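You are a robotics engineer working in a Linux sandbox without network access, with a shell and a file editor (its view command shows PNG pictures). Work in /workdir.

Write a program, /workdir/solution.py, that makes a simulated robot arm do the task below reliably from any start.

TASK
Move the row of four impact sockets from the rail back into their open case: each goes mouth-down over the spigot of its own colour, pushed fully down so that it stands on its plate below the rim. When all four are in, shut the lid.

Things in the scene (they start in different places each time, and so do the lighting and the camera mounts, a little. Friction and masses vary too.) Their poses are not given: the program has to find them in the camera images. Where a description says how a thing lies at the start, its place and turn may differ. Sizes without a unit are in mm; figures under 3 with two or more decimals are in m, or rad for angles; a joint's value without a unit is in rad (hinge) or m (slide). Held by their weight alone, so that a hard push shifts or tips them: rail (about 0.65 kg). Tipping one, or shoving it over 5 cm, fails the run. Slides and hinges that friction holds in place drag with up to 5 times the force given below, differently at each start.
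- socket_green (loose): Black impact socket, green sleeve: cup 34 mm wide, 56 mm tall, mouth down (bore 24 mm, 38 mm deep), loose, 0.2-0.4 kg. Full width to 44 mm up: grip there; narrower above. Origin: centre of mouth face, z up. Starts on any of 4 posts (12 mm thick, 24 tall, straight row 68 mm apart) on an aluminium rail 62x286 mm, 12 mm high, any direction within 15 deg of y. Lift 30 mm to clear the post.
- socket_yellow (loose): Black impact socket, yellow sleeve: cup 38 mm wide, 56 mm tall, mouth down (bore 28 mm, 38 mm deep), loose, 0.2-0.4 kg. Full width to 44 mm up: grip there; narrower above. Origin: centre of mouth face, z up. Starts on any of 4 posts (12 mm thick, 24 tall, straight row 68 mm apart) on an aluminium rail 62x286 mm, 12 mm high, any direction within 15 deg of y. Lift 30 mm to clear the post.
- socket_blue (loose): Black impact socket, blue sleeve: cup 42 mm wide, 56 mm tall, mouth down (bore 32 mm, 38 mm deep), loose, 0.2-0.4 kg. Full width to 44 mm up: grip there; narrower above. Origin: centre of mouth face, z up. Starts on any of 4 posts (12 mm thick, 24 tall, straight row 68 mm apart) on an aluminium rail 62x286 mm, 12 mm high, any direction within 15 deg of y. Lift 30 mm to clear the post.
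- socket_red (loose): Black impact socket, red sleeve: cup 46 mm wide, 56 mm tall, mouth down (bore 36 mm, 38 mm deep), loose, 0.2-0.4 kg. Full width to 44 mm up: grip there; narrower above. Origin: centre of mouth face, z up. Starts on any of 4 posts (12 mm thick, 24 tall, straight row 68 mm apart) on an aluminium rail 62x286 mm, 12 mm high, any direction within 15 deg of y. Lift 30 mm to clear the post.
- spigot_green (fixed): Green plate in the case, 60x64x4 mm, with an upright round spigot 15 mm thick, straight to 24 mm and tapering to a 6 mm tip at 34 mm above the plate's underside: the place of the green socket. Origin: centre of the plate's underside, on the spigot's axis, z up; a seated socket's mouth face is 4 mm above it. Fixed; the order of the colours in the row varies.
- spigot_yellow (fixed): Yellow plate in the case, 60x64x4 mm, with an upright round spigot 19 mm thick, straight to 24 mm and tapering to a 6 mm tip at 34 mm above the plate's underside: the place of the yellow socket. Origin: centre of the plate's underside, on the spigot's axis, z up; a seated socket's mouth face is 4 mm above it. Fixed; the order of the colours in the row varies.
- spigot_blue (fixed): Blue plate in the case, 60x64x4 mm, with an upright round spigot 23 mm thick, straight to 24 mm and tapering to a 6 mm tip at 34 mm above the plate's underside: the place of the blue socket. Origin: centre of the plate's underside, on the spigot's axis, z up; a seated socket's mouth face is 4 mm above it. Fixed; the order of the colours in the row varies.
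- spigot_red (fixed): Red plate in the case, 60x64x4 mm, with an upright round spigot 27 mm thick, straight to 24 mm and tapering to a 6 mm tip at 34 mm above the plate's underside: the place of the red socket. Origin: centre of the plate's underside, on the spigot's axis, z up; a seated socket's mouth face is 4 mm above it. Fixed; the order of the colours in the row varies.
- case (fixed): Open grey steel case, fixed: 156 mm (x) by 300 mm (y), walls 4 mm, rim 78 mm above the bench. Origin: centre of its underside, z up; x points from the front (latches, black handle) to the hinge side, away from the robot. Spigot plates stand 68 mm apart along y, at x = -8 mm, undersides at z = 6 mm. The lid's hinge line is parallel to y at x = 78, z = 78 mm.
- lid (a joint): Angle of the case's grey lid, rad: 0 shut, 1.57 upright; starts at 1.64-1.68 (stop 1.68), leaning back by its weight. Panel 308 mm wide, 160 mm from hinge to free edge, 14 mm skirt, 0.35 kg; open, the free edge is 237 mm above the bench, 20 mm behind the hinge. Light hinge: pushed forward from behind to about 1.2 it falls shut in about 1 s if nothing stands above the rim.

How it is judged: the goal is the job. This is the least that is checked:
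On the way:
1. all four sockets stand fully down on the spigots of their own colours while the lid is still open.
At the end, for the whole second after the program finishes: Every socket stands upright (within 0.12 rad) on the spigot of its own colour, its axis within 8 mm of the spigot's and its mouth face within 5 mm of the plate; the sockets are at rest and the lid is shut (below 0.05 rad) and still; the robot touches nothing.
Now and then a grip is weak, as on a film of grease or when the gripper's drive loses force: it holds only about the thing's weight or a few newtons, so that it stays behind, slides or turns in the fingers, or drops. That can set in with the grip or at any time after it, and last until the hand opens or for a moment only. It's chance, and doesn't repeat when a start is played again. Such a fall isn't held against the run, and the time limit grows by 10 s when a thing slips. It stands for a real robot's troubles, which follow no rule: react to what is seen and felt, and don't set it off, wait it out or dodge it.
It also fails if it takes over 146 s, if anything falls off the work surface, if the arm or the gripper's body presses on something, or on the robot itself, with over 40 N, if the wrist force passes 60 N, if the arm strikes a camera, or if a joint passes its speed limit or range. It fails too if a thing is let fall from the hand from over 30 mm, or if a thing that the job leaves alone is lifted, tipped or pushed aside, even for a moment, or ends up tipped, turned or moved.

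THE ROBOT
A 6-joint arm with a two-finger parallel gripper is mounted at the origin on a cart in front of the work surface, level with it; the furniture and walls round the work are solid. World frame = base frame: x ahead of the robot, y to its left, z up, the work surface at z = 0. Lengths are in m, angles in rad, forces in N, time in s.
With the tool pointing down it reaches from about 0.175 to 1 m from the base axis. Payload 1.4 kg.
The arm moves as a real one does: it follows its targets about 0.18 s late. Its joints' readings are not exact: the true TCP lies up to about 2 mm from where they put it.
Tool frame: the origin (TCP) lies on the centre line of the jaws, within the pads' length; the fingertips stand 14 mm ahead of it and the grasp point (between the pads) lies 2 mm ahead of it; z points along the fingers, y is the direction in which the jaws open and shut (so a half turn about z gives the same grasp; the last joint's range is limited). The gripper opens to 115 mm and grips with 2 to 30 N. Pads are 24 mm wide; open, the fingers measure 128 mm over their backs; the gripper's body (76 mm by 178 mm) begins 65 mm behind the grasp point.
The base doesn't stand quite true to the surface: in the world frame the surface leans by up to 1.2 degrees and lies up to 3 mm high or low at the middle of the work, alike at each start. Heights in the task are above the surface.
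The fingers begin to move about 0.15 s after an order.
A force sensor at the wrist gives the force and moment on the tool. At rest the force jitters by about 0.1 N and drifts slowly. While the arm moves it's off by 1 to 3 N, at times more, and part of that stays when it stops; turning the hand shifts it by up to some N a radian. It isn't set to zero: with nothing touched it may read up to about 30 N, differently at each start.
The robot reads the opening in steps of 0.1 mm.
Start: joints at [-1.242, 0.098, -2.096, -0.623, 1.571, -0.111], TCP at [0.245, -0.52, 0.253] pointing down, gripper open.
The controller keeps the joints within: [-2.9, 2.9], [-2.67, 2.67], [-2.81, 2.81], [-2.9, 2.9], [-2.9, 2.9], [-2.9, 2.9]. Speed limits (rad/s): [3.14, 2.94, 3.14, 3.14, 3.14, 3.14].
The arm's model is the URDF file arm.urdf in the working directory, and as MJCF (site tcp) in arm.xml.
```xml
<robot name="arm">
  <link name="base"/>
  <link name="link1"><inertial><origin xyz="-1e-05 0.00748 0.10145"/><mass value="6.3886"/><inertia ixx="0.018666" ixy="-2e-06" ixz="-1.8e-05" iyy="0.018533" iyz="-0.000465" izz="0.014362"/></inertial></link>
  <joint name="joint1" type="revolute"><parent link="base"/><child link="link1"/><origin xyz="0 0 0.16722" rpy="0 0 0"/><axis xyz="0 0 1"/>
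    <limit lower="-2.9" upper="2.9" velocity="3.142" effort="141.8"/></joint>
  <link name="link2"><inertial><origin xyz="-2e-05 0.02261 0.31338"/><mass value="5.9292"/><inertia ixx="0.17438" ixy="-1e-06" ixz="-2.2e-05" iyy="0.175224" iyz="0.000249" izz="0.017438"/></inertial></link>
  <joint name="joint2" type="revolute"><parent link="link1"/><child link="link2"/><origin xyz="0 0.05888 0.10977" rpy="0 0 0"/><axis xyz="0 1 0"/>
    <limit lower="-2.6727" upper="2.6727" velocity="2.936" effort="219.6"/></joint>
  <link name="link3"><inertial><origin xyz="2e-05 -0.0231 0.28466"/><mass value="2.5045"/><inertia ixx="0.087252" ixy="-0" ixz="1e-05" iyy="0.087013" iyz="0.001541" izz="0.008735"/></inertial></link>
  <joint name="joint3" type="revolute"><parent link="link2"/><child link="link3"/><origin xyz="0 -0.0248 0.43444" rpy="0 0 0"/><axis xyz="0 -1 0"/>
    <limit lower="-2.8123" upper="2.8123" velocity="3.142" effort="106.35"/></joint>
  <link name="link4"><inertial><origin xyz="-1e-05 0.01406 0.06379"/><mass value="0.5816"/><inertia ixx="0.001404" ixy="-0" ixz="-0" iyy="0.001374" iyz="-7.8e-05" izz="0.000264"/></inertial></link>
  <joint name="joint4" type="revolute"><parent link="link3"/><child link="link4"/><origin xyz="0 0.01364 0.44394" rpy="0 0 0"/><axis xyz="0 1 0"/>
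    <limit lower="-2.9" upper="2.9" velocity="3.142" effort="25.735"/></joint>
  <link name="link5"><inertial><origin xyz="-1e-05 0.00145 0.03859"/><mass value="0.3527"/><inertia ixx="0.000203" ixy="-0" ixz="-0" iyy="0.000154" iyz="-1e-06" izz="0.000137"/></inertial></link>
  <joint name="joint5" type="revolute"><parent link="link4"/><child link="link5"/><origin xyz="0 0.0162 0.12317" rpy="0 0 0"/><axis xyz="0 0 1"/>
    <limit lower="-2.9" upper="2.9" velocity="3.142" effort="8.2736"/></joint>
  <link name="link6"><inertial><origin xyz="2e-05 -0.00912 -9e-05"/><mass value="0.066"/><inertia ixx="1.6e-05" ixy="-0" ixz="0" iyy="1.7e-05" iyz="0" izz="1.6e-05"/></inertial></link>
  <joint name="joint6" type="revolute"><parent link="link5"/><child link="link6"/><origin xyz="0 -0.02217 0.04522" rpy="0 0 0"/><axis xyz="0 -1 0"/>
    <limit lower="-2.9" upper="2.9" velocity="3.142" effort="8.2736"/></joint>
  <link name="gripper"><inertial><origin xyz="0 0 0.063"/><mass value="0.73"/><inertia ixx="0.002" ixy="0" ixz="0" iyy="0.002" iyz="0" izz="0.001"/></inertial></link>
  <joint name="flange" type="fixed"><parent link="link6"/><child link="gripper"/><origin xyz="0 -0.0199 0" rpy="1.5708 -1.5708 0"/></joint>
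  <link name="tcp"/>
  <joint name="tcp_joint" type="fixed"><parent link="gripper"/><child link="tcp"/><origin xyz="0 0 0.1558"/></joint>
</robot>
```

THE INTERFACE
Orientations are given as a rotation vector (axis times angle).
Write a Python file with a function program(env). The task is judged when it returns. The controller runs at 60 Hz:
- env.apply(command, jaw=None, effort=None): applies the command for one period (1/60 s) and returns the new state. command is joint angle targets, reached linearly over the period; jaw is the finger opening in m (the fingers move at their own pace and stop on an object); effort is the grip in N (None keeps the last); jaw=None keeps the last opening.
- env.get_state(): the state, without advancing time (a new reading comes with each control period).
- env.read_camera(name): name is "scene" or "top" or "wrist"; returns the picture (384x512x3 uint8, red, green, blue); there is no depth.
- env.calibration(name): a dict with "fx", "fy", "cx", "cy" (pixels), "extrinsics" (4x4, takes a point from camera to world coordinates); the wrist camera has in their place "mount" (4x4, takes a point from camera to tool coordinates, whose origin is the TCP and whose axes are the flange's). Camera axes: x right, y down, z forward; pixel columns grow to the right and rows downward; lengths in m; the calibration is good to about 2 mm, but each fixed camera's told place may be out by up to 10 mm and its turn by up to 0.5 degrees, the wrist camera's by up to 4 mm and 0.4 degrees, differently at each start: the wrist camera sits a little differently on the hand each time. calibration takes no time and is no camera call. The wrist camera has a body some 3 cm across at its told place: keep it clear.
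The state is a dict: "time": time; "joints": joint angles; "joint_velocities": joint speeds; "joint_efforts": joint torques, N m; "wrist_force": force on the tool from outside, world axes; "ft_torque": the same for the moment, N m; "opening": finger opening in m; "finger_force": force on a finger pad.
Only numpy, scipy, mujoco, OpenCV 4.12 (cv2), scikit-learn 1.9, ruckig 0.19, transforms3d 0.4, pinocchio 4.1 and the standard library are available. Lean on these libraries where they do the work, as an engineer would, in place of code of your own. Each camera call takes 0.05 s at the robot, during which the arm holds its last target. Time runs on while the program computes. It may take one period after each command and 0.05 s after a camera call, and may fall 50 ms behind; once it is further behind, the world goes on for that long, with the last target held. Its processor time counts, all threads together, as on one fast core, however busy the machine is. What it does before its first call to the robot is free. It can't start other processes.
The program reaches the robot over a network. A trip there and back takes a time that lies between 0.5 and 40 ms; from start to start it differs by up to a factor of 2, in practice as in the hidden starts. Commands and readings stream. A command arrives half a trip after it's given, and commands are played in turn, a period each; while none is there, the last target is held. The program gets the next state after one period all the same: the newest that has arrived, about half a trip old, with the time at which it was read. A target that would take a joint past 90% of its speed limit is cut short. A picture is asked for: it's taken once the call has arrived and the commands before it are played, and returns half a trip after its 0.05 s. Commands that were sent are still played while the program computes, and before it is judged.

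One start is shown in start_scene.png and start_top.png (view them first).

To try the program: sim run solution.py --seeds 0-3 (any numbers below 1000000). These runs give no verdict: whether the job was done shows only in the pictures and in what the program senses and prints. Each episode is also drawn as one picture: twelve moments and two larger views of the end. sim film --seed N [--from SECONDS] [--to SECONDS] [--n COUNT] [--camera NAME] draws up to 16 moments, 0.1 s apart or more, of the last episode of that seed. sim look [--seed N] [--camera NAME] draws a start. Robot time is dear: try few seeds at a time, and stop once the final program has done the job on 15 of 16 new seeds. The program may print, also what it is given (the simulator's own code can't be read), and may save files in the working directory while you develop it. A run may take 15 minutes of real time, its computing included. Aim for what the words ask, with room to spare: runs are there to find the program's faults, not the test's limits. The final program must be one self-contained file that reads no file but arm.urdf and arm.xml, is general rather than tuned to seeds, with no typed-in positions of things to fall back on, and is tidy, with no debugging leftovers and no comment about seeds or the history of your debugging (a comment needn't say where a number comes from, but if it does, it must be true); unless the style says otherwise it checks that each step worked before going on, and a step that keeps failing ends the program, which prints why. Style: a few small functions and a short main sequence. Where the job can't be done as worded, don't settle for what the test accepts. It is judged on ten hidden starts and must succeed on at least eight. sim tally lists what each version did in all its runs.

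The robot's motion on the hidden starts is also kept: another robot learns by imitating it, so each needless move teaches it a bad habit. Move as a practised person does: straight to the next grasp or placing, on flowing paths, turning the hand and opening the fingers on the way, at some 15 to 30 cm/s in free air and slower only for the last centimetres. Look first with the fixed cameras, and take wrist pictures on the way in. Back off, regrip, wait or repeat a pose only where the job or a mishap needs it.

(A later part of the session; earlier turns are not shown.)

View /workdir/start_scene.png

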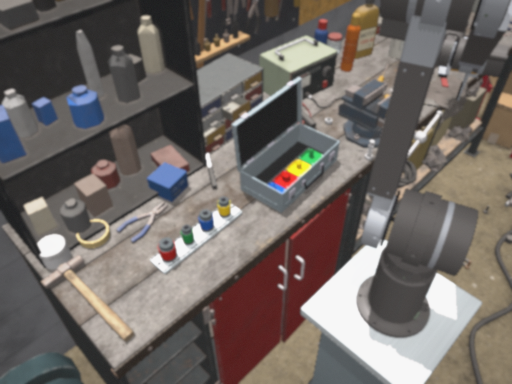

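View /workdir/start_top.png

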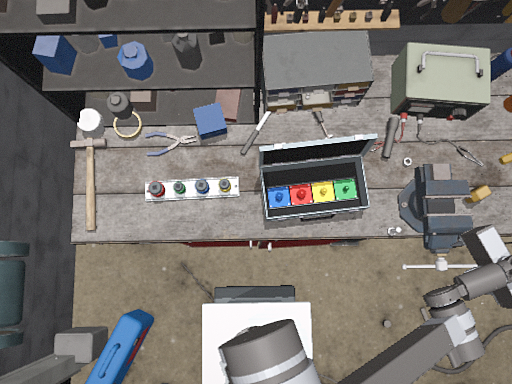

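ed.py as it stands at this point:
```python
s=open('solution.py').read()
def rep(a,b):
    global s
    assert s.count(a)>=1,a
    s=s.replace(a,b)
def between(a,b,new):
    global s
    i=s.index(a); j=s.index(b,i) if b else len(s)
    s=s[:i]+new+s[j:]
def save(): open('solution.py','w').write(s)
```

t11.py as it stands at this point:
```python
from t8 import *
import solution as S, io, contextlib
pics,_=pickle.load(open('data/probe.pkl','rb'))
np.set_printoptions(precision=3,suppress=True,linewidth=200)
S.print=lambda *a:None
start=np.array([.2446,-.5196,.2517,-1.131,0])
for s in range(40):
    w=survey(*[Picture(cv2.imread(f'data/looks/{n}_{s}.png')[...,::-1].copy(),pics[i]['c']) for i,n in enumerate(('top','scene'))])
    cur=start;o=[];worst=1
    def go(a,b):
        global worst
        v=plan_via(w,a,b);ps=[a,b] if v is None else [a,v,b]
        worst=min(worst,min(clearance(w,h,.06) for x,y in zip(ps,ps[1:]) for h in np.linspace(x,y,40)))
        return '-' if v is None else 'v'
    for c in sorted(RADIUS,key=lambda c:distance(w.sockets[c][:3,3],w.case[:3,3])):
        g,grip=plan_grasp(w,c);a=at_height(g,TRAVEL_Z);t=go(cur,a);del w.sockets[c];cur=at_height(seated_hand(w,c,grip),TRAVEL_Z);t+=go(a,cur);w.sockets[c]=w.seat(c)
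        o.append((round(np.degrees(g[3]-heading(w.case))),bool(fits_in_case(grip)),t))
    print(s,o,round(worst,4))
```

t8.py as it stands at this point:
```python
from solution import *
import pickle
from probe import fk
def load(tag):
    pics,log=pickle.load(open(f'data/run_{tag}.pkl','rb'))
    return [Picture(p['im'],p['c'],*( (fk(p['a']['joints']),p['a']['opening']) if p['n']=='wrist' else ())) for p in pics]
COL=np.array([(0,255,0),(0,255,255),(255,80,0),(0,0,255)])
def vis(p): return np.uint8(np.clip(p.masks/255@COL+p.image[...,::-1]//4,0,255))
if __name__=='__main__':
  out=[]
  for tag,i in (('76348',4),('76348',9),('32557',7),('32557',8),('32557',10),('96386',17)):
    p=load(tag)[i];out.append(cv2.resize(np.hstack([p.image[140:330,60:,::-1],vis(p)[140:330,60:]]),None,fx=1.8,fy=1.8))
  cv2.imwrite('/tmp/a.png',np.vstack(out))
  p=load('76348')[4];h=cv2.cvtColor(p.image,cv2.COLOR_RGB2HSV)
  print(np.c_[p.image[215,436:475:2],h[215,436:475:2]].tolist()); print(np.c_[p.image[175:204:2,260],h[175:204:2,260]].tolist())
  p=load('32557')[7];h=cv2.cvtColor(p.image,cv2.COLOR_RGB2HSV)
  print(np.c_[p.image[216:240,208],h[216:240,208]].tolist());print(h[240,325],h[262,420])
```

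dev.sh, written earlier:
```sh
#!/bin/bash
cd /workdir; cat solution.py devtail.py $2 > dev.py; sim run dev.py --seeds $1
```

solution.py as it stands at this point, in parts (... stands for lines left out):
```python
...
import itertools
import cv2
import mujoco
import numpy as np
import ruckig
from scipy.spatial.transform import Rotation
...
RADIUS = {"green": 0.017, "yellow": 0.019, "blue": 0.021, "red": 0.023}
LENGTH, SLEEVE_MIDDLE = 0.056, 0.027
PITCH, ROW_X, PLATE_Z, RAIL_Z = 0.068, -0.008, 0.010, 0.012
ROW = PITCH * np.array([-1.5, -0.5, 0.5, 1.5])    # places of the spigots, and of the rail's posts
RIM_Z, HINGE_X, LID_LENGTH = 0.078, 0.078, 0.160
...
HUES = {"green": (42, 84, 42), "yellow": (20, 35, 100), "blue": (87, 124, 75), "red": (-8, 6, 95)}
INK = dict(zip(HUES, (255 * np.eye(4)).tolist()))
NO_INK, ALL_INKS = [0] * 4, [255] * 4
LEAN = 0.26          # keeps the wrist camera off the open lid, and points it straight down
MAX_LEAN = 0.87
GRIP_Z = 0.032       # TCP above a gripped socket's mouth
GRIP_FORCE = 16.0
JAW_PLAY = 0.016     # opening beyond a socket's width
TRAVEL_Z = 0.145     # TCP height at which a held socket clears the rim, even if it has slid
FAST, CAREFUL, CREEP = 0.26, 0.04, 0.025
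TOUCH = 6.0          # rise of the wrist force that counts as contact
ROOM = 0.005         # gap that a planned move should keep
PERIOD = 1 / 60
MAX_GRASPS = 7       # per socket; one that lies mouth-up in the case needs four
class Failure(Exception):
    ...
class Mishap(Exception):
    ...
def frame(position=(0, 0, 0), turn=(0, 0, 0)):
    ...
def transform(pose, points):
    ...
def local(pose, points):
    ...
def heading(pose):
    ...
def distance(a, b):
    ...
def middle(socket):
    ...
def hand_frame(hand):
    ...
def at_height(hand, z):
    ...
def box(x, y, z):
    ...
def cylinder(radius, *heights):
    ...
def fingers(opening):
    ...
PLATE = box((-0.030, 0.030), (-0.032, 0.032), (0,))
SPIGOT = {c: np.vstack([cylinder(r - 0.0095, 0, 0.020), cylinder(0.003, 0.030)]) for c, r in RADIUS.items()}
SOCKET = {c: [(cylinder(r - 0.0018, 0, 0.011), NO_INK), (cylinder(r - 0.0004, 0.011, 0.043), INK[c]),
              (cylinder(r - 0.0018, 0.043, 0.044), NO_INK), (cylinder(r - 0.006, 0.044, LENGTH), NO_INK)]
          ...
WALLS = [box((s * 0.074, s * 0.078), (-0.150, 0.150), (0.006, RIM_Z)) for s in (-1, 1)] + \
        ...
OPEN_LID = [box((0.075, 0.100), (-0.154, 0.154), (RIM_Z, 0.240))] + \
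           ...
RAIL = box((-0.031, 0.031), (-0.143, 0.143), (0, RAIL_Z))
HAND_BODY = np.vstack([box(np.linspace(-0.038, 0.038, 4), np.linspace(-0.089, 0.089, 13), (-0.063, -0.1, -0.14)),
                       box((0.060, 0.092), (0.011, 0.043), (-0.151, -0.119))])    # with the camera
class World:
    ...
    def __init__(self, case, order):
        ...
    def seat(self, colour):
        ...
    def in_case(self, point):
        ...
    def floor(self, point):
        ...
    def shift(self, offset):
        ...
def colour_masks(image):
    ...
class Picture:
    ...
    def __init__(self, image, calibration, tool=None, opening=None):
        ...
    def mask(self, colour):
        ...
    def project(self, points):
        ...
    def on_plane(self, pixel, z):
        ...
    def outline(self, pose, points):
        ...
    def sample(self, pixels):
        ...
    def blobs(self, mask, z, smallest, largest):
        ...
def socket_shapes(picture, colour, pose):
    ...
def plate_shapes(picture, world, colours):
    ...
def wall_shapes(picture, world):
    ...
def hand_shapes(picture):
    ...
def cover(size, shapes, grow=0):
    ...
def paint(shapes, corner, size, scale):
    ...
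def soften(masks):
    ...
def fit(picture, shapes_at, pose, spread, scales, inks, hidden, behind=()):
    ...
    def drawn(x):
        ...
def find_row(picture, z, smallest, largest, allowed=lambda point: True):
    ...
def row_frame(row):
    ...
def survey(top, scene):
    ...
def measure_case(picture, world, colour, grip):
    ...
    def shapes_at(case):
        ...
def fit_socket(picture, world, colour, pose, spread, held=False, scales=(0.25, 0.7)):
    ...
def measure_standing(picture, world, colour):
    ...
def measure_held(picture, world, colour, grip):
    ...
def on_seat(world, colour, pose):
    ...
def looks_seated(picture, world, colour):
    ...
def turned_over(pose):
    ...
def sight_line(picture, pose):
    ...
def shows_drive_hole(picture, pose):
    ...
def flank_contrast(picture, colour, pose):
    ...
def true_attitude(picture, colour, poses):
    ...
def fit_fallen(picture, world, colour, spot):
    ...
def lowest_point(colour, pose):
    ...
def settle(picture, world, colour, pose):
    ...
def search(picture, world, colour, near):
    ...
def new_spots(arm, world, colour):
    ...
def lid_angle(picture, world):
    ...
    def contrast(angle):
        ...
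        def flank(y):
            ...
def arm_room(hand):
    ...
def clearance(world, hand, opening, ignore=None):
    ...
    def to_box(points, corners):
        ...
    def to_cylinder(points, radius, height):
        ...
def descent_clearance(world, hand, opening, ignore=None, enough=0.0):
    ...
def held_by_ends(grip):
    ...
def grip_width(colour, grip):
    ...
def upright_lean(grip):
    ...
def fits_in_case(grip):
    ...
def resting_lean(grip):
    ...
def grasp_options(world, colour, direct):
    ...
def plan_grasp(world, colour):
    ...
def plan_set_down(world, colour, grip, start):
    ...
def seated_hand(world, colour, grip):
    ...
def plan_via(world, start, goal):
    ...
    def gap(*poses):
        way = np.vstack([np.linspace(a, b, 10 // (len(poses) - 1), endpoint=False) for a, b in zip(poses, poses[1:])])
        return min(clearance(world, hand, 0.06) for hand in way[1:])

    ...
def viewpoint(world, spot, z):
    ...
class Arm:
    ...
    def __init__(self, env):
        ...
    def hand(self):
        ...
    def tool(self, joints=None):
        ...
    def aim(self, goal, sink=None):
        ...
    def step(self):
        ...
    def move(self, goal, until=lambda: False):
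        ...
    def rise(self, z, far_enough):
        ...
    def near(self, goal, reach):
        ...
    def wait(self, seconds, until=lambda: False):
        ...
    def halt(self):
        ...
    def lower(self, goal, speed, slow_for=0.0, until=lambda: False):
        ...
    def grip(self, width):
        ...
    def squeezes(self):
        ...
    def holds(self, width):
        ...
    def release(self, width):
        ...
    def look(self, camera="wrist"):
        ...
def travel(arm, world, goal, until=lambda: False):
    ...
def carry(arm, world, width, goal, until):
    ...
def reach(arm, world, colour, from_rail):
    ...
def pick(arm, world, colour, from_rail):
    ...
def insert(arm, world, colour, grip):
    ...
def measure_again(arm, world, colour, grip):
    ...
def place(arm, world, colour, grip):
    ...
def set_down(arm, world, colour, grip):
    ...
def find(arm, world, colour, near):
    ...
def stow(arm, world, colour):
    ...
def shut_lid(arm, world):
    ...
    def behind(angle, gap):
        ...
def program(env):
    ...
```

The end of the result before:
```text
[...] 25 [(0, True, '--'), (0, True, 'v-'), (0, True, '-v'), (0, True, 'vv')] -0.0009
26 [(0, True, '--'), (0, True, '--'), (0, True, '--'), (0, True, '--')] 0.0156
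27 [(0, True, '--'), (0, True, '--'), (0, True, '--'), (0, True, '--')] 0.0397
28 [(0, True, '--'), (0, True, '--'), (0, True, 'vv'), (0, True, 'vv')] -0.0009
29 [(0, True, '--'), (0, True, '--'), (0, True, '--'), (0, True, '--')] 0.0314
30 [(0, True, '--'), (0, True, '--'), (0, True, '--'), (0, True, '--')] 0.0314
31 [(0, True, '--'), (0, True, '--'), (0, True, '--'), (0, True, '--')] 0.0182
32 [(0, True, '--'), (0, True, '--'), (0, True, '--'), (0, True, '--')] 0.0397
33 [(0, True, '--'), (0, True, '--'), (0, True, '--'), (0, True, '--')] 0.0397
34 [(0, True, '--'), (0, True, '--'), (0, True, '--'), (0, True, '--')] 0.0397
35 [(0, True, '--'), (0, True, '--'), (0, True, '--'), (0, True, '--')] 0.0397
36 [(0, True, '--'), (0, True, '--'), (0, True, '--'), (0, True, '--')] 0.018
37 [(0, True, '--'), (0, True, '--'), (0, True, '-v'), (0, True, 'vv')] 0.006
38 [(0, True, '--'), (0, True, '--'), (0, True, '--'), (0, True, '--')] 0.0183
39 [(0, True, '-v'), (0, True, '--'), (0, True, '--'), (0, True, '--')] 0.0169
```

```bash
cd /workdir; python - <<'E'
from ed import *
rep('''        way = np.vstack([np.linspace(a, b, 10 // (len(poses) - 1), endpoint=False) for a, b in zip(poses, poses[1:])])
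        return min(clearance(world, hand, 0.06) for hand in way[1:])''','''        legs = [np.linspace(a, b, 3 + int(distance(a, b) / 0.04 + abs(a[3] - b[3]) / 0.3))[1:] for a, b in zip(poses, poses[1:])]
        return min(clearance(world, hand, 0.06) for hand in np.vstack(legs))''')
save()
E
python t11.py | awk '$NF<0.006'; ./dev.sh 14-17 hook.py | grep -vE "^    (via|held|standing|seated|flanks)" | sed 's/np.float64//g'
```

```text
2 [(0, True, '-v'), (0, True, 'vv'), (0, True, 'v-'), (0, True, '-v')] 0.0059
17 [(0, True, '-v'), (0, True, 'vv'), (0, True, '--'), (0, True, '--')] 0.0059
25 [(0, True, '--'), (0, True, 'vv'), (0, True, '-v'), (0, True, 'vv')] 0.0052
39 [(0, True, '--'), (0, True, '--'), (0, True, '--'), (0, True, '--')] 0.0054
seed 14: ran (72.13 s, 2.77 s of it while the program computed)
  peaks (forces smoothed over 0.04 s; joint_speed as a share of its limit): {'wrist_N': 26.45, 'joint_speed': 0.5}
  printed:
    grasp [0.4887 0.1734 0.044  0.096  0.26  ] 0.005 True (0, (0.2599999999999998))
    DROP PLAN (3, 1.1851553243330222)
    case [ 0.4612 -0.1398  0.0087] 0.1012072175530351 0.103573546
    touch False -0.015 7.8583
    grasp [0.4686 0.2267 0.0432 0.1012 0.26  ] 0.005 True (0, (0.2599999999999998))
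    touch True -0.0096 14.5667
    grasp [0.4483 0.2916 0.0432 0.1012 0.26  ] 0.005 True (0, (0.2599999999999998))
    yellow: the socket slipped out of the hand
    fallen yellow [0.4775 0.0664 0.0246] [ 0.816  -0.5765  0.0426] 0.018761367 13
    fallen yellow [0.4777 0.0658 0.0271] [ 0.8121 -0.5835 -0.0044] 0.01969019 13
    grasp [ 0.4753  0.0677  0.025  -0.5969  0.78  ] -0.0011 False (1, (0.7800000584106099))
    set down [ 0.4075  0.1635  0.025  -0.3927  0.78  ] 1
    fallen yellow [0.407  0.1603 0.0273] [ 0.9249 -0.3782 -0.0403] 0.026173994 13
    grasp [ 0.4108  0.1592  0.0178 -0.4224  0.26  ] 0.0003 False (1, (0.26004379108976616))
    set down [ 0.4075  0.1635  0.0178 -0.3927  0.26  ] 1
    fallen yellow [0.402  0.1629 0.0278] [ 0.9191 -0.386  -0.0789] 0.029503543 13
    grasp [ 0.4057  0.1618  0.0178 -0.4224  0.26  ] 0.0004 False (1, (0.2603276201212301))
    set down [ 0.4075  0.1635  0.0178 -0.3927  0.2603] 1
    fallen yellow [0.4031 0.1625 0.0264] [ 0.9148 -0.4036  0.0182] 0.021850256 13
    grasp [ 0.407   0.1612  0.0178 -0.4224  0.26  ] 0.0004 False (1, (0.259995959166742))
    set down [ 0.4075  0.1635  0.0178 -0.3927  0.26  ] 1
    fallen yellow [0.4019 0.1634 0.0246] [ 0.9118 -0.409   0.0367] 0.023928603 13
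    grasp [ 0.4059  0.1619  0.0178 -0.4224  0.26  ] 0.0005 False (1, (0.25996695133176395))
    set down [ 0.4075  0.1635  0.0178 -0.3927  0.26  ] 1
    fallen yellow [0.4029 0.1631 0.0275] [ 0.91   -0.4123  0.0443] 0.024902638 13
    grasp [ 0.4067  0.1618  0.0178 -0.4224  0.26  ] 0.0005 False (1, (0.25994215821349975))
    set down [ 0.4075  0.1635  0.0178 -0.3927  0.2599] 1
    fallen yellow [0.4013 0.1637 0.0261] [ 0.9097 -0.4121 -0.0522] 0.023697356 13
    stopped: the yellow socket is not seated after 7 grasps
    TAG 16162 end 70.7583
seed 15: ran (43.37 s, 0.58 s of it while the program computed)
  peaks (forces smoothed over 0.04 s; joint_speed as a share of its limit): {'wrist_N': 34.72, 'joint_speed': 0.54}
  printed:
    grasp [ 0.4458  0.0112  0.044  -0.1162  0.26  ] 0.005 True (0, (0.2599999999999998))
    DROP PLAN (1, 1.1953086519066218)
    red: the fingers met something on the way down
    hole 0.7995167221332018
    fallen red [0.4554 0.0091 0.0387] [ 0.0348 -0.2064  0.9778] 0.15663053 13
    grasp [ 0.4555  0.0083  0.0416 -0.6398  0.13  ] 0.0037 True (0, (0.28337890936868115))
    set down [ 0.3779 -0.0192  0.0237 -0.7854  0.1408] 0
    hole 0.5571762763176
    fallen red [ 0.3815 -0.0192  0.0266] [-0.0143 -0.0145  0.9998] 0.08398763 1
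    grasp [ 0.3799 -0.0184  0.0259 -0.1162  0.26  ] 0.005 True (0, (0.25999653304268167))
    case [0.4653 0.2712 0.013 ] -0.1067145684776397 0.057869915
    touch True -0.0062 17.2417
    grasp [ 0.4605 -0.0557  0.0379 -0.1067  0.26  ] 0.005 True (0, (0.2599999999999998))
    touch True -0.0077 23.6333
    grasp [ 0.4668 -0.1234  0.0379 -0.1067  0.26  ] 0.005 True (0, (0.2599999999999998))
    touch True -0.0063 30.325
    grasp [ 0.4731 -0.1911  0.0379 -0.1067  0.26  ] 0.005 True (0, (0.2599999999999998))
    touch True 0.0023 37.9167
    lid 0.05 0.0
    done: four sockets seated and the lid shut
    TAG 27504 end 41.9583
seed 16: ran (61.43 s, 1.33 s of it while the program computed)
  peaks (forces smoothed over 0.04 s; joint_speed as a share of its limit): {'wrist_N': 24.19, 'joint_speed': 0.52}
  printed:
    grasp [ 0.5193  0.1641  0.044  -0.0447  0.26  ] 0.005 True (0, (0.2599999999999998))
    DROP PLAN (4, 1.5119139664965298)
    case [ 0.4688 -0.1625 -0.0034] -0.03635354937177993 0.021137685
    touch True 0.0011 7.1917
    grasp [ 0.4887  0.2305  0.0421 -0.0364  0.26  ] 0.005 True (0, (0.2599999999999998))
    hidden
    touch True 0.0004 14.2667
    grasp [ 0.4548  0.2894  0.0421 -0.0364  0.26  ] 0.005 True (0, (0.2599999999999998))
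    hidden
    touch True 0.0007 21.9583
    grasp [ 0.4209  0.3483  0.0421 -0.0364  0.26  ] 0.005 True (0, (0.2599999999999998))
    hidden
    blue: the socket slipped out of the hand
    fallen blue [0.4192 0.0617 0.022 ] [ 0.0002 -0.9978 -0.0658] 0.023394894 13
    grasp [ 0.4188  0.0569  0.0187 -1.6071  0.26  ] -0.0008 False (1, (0.260190120452247))
    set down [ 0.4188  0.1117  0.0187 -1.5708  0.2602] 1
    fallen blue [0.4188 0.117  0.0236] [ 0.0351 -0.9971 -0.0679] 0.03872978 13
    grasp [0.4186 0.1125 0.0187 1.5344 0.78  ] 0.0008 False (0, (-0.791005440109926))
    set down [ 0.4188  0.1117  0.0301  1.5708 -0.791 ] 0
    hole 0.6174238580111182
    fallen blue [0.4169 0.1132 0.0268] [0.0182 0.0025 0.9998] 0.15648347 13
    grasp [ 0.4167  0.1133  0.0301 -0.0364  0.26  ] 0.005 True (0, (0.2600040962807997))
    touch True -0.0007 55.8667
    lid 0.05 0.0
    done: four sockets seated and the lid shut
    TAG 28203 end 60.0083
seed 17: ran (54.82 s, 0.96 s of it while the program computed)
  peaks (forces smoothed over 0.04 s; joint_speed as a share of its limit): {'wrist_N': 26.07, 'joint_speed': 0.67}
  printed:
    grasp [ 0.4977 -0.0691  0.044  -0.0381  0.26  ] 0.005 True (0, (0.2599999999999998))
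    DROP PLAN (4, 1.2232549381654414)
    case [0.4711 0.1858 0.0043] -0.03341830117441679 0.021867985
    touch True 0.0026 6.4167
    grasp [ 0.5102 -0.1451  0.0415 -0.0334  0.26  ] 0.005 True (0, (0.2599999999999998))
    touch True 0.0004 13.0167
    grasp [ 0.5065 -0.213   0.0415 -0.0334  0.26  ] 0.005 True (0, (0.2599999999999998))
    touch True -0.0011 19.6417
    grasp [ 0.5029 -0.2809  0.0415 -0.0334  0.26  ] 0.005 True (0, (0.2599999999999998))
    green: the socket slipped out of the hand
    fallen green [ 0.3554 -0.1297  0.0133] [ 0.9988  0.026  -0.0413] 0.021262078 13
    grasp [ 0.3606 -0.1296  0.0141 -0.0334  0.13  ] 0.0006 False (1, (0.13004710956294208))
    set down [ 0.4    -0.1454  0.0141  0.      0.13  ] 1
    fallen green [ 0.3958 -0.1479  0.0142] [0.9997 0.009  0.0221] 0.03555119 13
    grasp [ 0.4043 -0.1479  0.0177 -0.0334 -0.78  ] 0.0018 False (0, (0.7907891392121451))
    set down [ 0.4    -0.1454  0.0331  0.      0.7908] 0
    hole 0.5869013750592698
    fallen green [ 0.4064 -0.1474  0.0234] [-0.0185 -0.0151  0.9997] 0.2006878 13
    grasp [ 0.4065 -0.1475  0.0295 -0.0334  0.26  ] 0.005 True (0, (0.25999318163013063))
    touch True -0.0028 49.3
    lid 0.1 0.0
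    done: four sockets seated and the lid shut
    TAG 78501 end 53.3917
seed 14 drawn, picture: /workdir/pics/film_24_14.png
seed 15 drawn, picture: /workdir/pics/film_24_15.png
seed 16 drawn, picture: /workdir/pics/film_24_16.png
seed 17 drawn, picture: /workdir/pics/film_24_17.png
4 run
```

```bash
cd /workdir; cat > t12.py <<'E'
from t8 import *
np.set_printoptions(precision=4,suppress=True,linewidth=200)
P=load('27504');Q=load('16162')
w=survey(P[0],P[1]);print(w.sockets['red'][:3,3]);measure_standing(P[2],w,'red');print(w.sockets['red'][:3,3])
print([(i,p.tool[:3,3]) for i,p in enumerate(P[:9]) if p.tool is not None])
ims=[P[2],P[3],P[4],P[7],Q[4],Q[8]]
cv2.imwrite('/tmp/a.png',np.vstack([np.hstack([f(p) for p in ims[k:k+3]]) for k in (0,3) for f in (lambda p:p.image[...,::-1],vis)]))
pics,log=pickle.load(open('data/run_27504.pkl','rb'))
for q,j,s in log[110:200:3]: print(s['time'],fk(q)[:3,3],fk(s['joints'])[:3,3],s['wrist_force'].round(1),s['opening'])
E
python t12.py
```

View /tmp/a.png

```text
[0.4458 0.0112 0.012 ]
standing red [0.4542 0.012  0.0059] 0.13721755
[0.4542 0.012  0.0059]
[(2, array([ 0.4083, -0.069 ,  0.1668])), (3, array([0.4264, 0.0136, 0.1451])), (4, array([0.4553, 0.0097, 0.1429])), (5, array([ 0.3807, -0.0196,  0.1451])), (6, array([ 0.3834, -0.016 ,  0.145 ])), (7, array([0.4422, 0.2362, 0.1423])), (8, array([0.4577, 0.304 , 0.0601]))]
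2.0083 [ 0.3987 -0.0982  0.1712] [ 0.3835 -0.1426  0.1799] [-2.8 -3.1  4.3] 0.061992
2.0583 [ 0.4031 -0.0852  0.1689] [ 0.3879 -0.1296  0.1776] [-1.9  0.5  4.5] 0.061992
2.1083 [ 0.4076 -0.0722  0.1667] [ 0.3924 -0.1166  0.1753] [-4.2  0.3  2.2] 0.061992
2.1583 [ 0.4121 -0.0592  0.1644] [ 0.3968 -0.1037  0.1731] [-4.   0.4  0.4] 0.061992
2.2083 [ 0.4165 -0.0462  0.1621] [ 0.4012 -0.0907  0.1708] [-2.5 -0.7  2.6] 0.061992
2.2583 [ 0.421  -0.0334  0.1599] [ 0.4056 -0.0777  0.1686] [-1.  -2.2  2.2] 0.061992
2.3583 [ 0.4254 -0.0214  0.1576] [ 0.4137 -0.0518  0.1634] [-2.2 -1.6  1.3] 0.061992
2.4083 [ 0.4302 -0.0111  0.1556] [ 0.4172 -0.0406  0.1609] [-1.5 -0.1  1.7] 0.061992
2.4583 [ 0.4357 -0.0028  0.1537] [ 0.4201 -0.0316  0.1589] [-0.8  0.6  1.7] 0.061992
2.5083 [0.4415 0.0035 0.151 ] [ 0.4236 -0.023   0.1575] [-2.2 -0.1  3.1] 0.061992
2.5583 [0.4468 0.0078 0.1465] [ 0.4278 -0.0146  0.1563] [-1.6 -1.4  1.6] 0.061992
2.6083 [0.4509 0.0103 0.1398] [ 0.4328 -0.007   0.1548] [-1.9 -0.2  2.8] 0.061992
2.6583 [0.4532 0.0113 0.1308] [ 0.4383 -0.0006  0.1527] [-2.1 -1.   3. ] 0.061992
2.7083 [0.4541 0.0118 0.1196] [0.4439 0.0042 0.1493] [-0.5  0.6  2. ] 0.061992
2.7583 [0.4542 0.012  0.107 ] [0.4486 0.0075 0.144 ] [-1.   1.3  2.5] 0.061992
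2.8083 [0.4542 0.012  0.094 ] [0.4519 0.0097 0.1364] [-1.2  0.6  0.8] 0.061992
2.8583 [0.4542 0.012  0.0819] [0.4536 0.011  0.1263] [-1.5 -0.4  1.9] 0.061992
2.9083 [0.4542 0.012  0.0717] [0.4542 0.0117 0.1144] [-1.4 -2.1  1.8] 0.061992
2.9583 [0.4542 0.012  0.0637] [0.454  0.0121 0.1016] [-0.7 -1.4  2.6] 0.061992
3.0083 [0.4542 0.012  0.0578] [0.4534 0.0123 0.0889] [-0.8 -1.1  2.6] 0.061992
3.0583 [0.4542 0.012  0.0536] [0.4528 0.0125 0.0773] [-1.5 -0.8  1.6] 0.061992
3.1083 [0.4542 0.012  0.0506] [0.4528 0.0117 0.0687] [-18.6  -0.8  56.5] 0.061992
3.1583 [0.4542 0.012  0.068 ] [0.4553 0.0118 0.065 ] [-0.3  1.1  1.7] 0.061992
3.2083 [0.4542 0.012  0.0689] [0.4527 0.0125 0.0566] [-1.8 -1.4 -0.9] 0.061992
3.2583 [0.4542 0.012  0.0715] [0.4508 0.0127 0.054 ] [-1.4 -1.3 -0.7] 0.061992
3.3083 [0.4542 0.012  0.0764] [0.451  0.0127 0.0577] [-1.2 -1.6  0. ] 0.061992
3.3583 [0.4542 0.012  0.0835] [0.4524 0.0126 0.0645] [-1.7 -0.5  3.5] 0.061992
3.4083 [0.4542 0.012  0.0928] [0.4538 0.0124 0.0715] [-1.5 -0.8  2.6] 0.061992
3.4583 [0.4542 0.012  0.1035] [0.4545 0.0123 0.078 ] [-1.4 -0.6  2.3] 0.061992
3.5083 [0.4542 0.012  0.1145] [0.4546 0.0123 0.0846] [-0.7 -1.2  0.2] 0.061992
```

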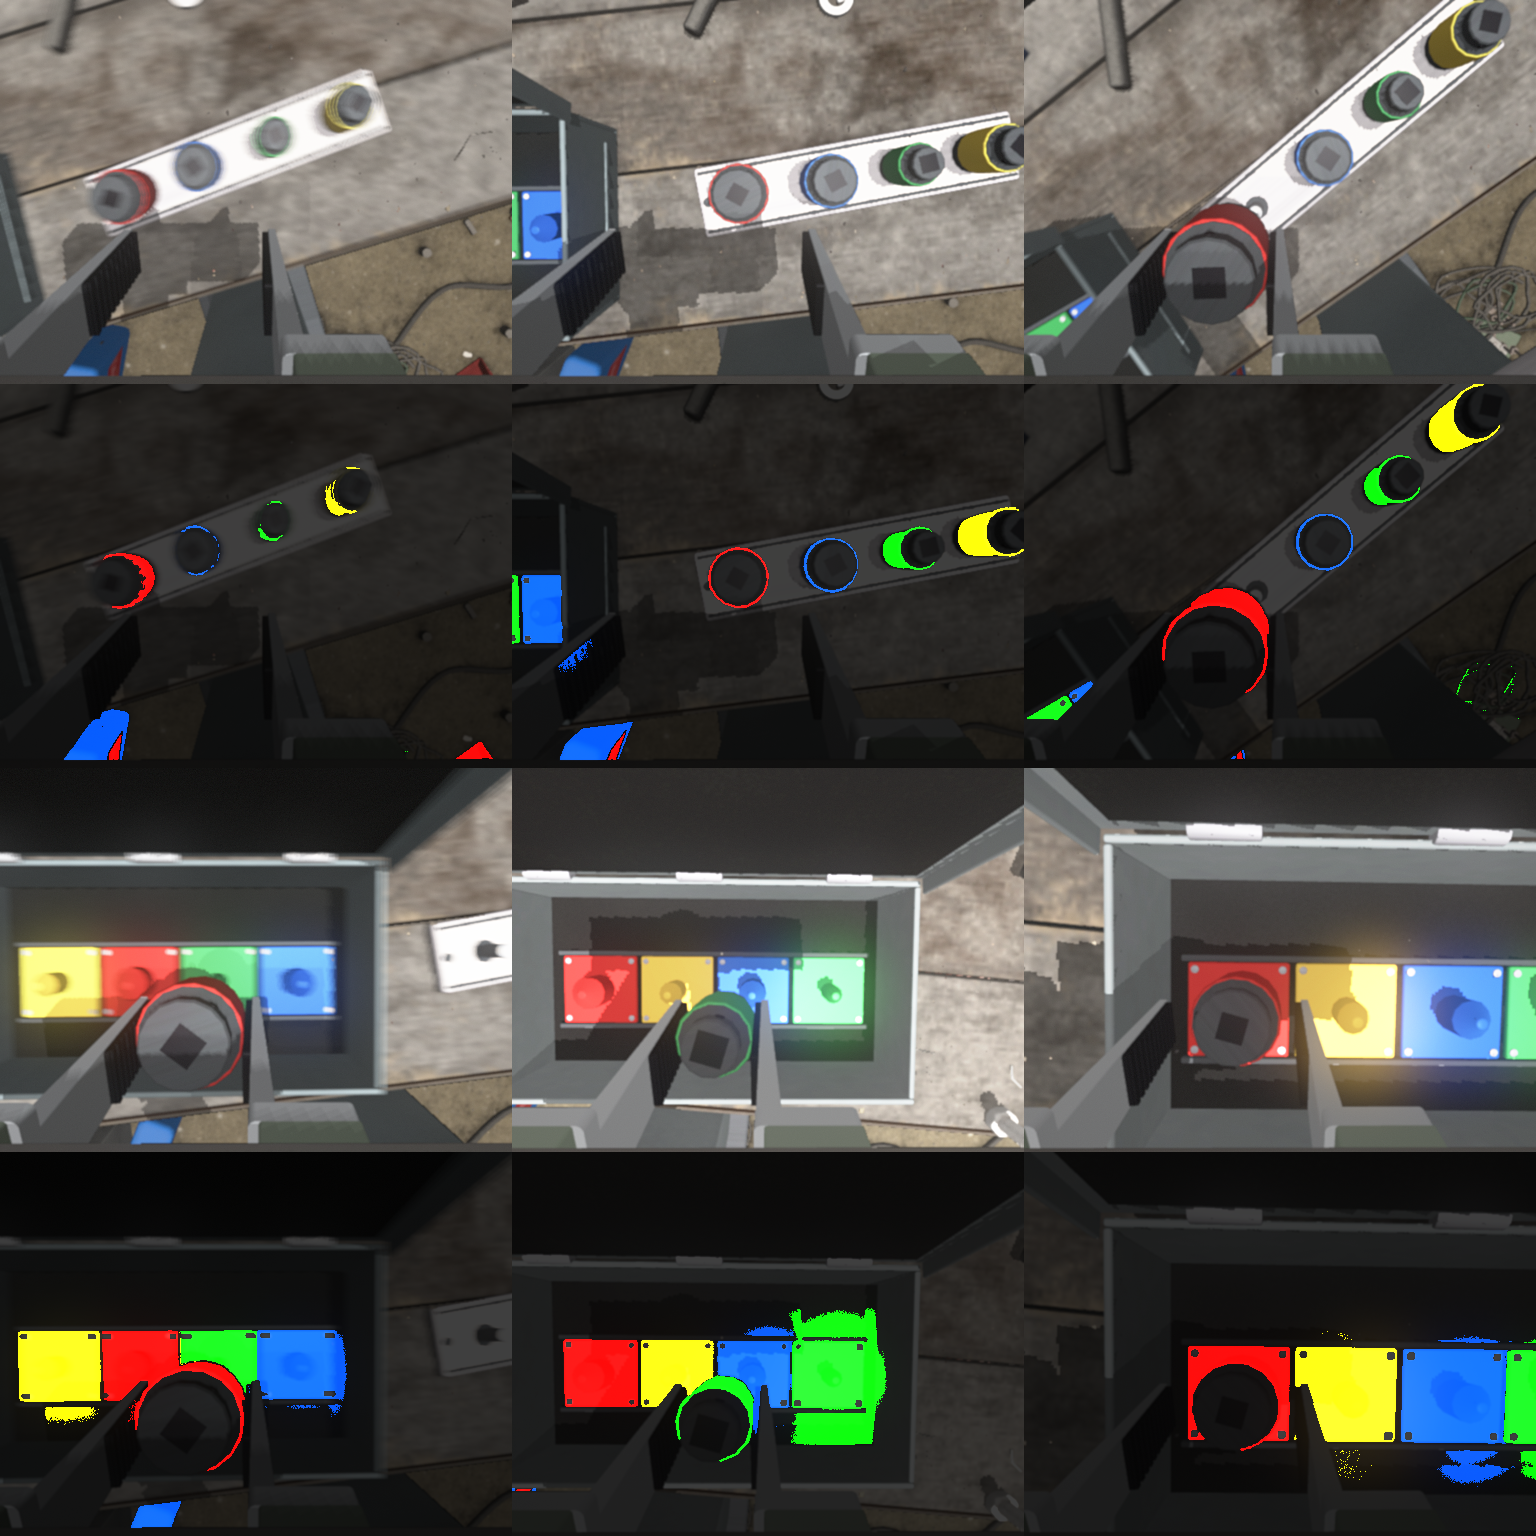

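```bash
cd /workdir; cat > t13.py <<'E'
from t8 import *
import solution as S, glob
np.set_printoptions(precision=1,suppress=True,linewidth=200)
S.print=lambda *a:None
def pad_offset(p):
    def shade(y): return np.log(p.sample(p.project(transform(p.tool,box((0.010,),(p.opening/2+y,),np.linspace(-0.03,0,20))))).sum(1)+30).mean()
    return max(np.arange(-0.008,0.012,0.00025),key=lambda y:shade(y+0.001)-2*shade(y-0.001))
def deglare(p):
    rough=cv2.morphologyEx(cv2.blur(p.image,(3,3)),cv2.MORPH_GRADIENT,np.ones((3,3),np.uint8)).max(2)>10
    _,labels=cv2.connectedComponents(np.uint8(~rough),connectivity=4)
    col=p.masks.any(2)
    share=np.bincount(labels.ravel(),col.ravel())/np.bincount(labels.ravel())
    glare=col&~rough&(share<0.8)[labels]
    p.masks[cv2.dilate(np.uint8(glare),np.ones((5,5),np.uint8))>0]=0
out=[]
for f in sorted(glob.glob('data/run_*.pkl')):
    tag=f[9:14];P=load(tag);pics,log=pickle.load(open(f,'rb'))
    w=survey(P[0],P[1]);c=min(RADIUS,key=lambda c:distance(w.sockets[c][:3,3],w.case[:3,3]));measure_standing(P[2],w,c);del w.sockets[c]
    H=[i for i,p in enumerate(P) if p.tool is not None and pics[i]['a']['finger_force']>10]
    g0=np.linalg.inv(hand_frame([0,0,GRIP_Z,0,LEAN]));g=measure_held(P[H[0]],w,c,g0)
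    K=[i for i in H if abs(local(w.case,P[i].tool[:3,3])[1])<.215 and i>H[0]]
    s=f"{tag} heldy {middle(g)[1]*1e3:5.1f} pad {pad_offset(P[2])*1e3:5.1f} {pad_offset(P[H[0]])*1e3:5.1f}"
    if K:
        p=P[K[0]];c0=w.case.copy();measure_case(p,w,c,g);a=w.case[:3,3]*1e3;w.case=c0.copy();deglare(p);measure_case(p,w,c,g);b=w.case[:3,3]*1e3
        # truth from the first touchdown
        t0=pics[K[0]]['a']['time'];L=[x[2] for x in log if x[2]['time']>t0];k=next(i for i,x in enumerate(L) if x['finger_force']<1)
        zt=(fk(L[k-3]['joints'])@g)[2,3]-PLATE_Z
        s+=f" prior {c0[2,3]*1e3:5.1f} raw {a} deglared {b} touch z {zt*1e3:5.1f} off {local(w.case,p.eye)[1]*1e3:.0f}"
        out.append(cv2.resize(vis(p)[130:300],None,fx=.8,fy=.8))
    print(s)
while len(out)%4: out.append(out[0]*0)
cv2.imwrite('/tmp/a.png',np.vstack([np.hstack(out[i:i+4]) for i in range(0,len(out),4)]))
E
python t13.py
```

View /tmp/a.png

```text
01518 heldy   2.6 pad   5.0   5.0 prior  -5.0 raw [473. 252.   1.] deglared [473. 252.   1.] touch z   2.9 off -65
01885 heldy   3.2 pad   6.5   6.0 prior  -1.9 raw [464.5 182.7   3.9] deglared [464.5 182.7   3.9] touch z   5.9 off -6
03159 heldy  -0.5 pad   2.3   2.3 prior  -2.7 raw [468.2 263.6   2.6] deglared [468.2 263.6   2.6] touch z  -0.4 off -203
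16162 heldy   2.8 pad   5.8   5.8 prior  -1.2 raw [ 460.9 -139.5    8.4] deglared [ 459.7 -138.4    4.5] touch z  -4.9 off -46
26885 heldy   0.8 pad   3.8   3.5 prior  -1.5 raw [ 476.7 -159.2   -4.3] deglared [ 476.7 -159.2   -4.3] touch z  -1.2 off 161
27504 heldy  -1.7 pad   1.5   1.3 prior  -6.1 raw [465.3 271.1  13.4] deglared [465.7 273.6   8.1] touch z   3.6 off -66
28203 heldy   1.0 pad   4.0   4.0 prior  -2.0 raw [ 468.8 -162.5   -3.3] deglared [ 468.8 -162.5   -3.4] touch z  -2.4 off 152
32557 heldy   1.9 pad   5.3   4.8 prior  -4.4 raw [471.2 198.4  -2.8] deglared [471.2 198.4  -2.8] touch z  -2.5 off -182
34944 heldy   2.2 pad   5.8   5.0 prior  -4.5 raw [ 479.6 -250.1   -5. ] deglared [ 479.6 -250.1   -5. ] touch z  -4.3 off 28
38496 heldy   4.0 pad   7.0   6.8 prior  -0.8 raw [ 456.5 -219.3   -4.8] deglared [ 456.5 -219.3   -4.8] touch z  -0.5 off 163
76348 heldy  -1.2 pad   2.0   2.0 prior  -2.3 raw [ 490.4 -151.3    5.2] deglared [ 489.1 -150.9   -4.2] touch z  -1.7 off 15
77399 heldy   0.2 pad   3.8   3.3 prior  -2.0 raw [494.3 228.5   2.8] deglared [494.3 228.5   2.8] touch z   2.1 off -139
78501 heldy   1.3 pad   4.5   4.0 prior  -2.5 raw [470.7 183.7   4.2] deglared [470.7 183.7   4.2] touch z   7.0 off -0
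84570 heldy   2.8 pad   6.0   5.5 prior  -3.2 raw [ 492.  -177.4   -6.7] deglared [ 492.  -177.4   -6.7] touch z  -4.8 off 103
91512 heldy   1.9 pad   4.8   4.8 prior  -1.9 raw [ 474.  -180.    -1.9] deglared [ 474.  -180.    -1.9] touch z  -4.6 off -48
96386 heldy   3.5 pad   6.0   5.8 prior  -2.9 raw [443.9 245.5  -0.2] deglared [443.9 245.5  -0.2] touch z   5.9 off 25
98492 heldy   3.0 pad   5.5   5.5 prior  -2.5 raw [443.6  96.9  -0.7] deglared [443.6  96.9  -0.7] touch z   0.3 off 1
```

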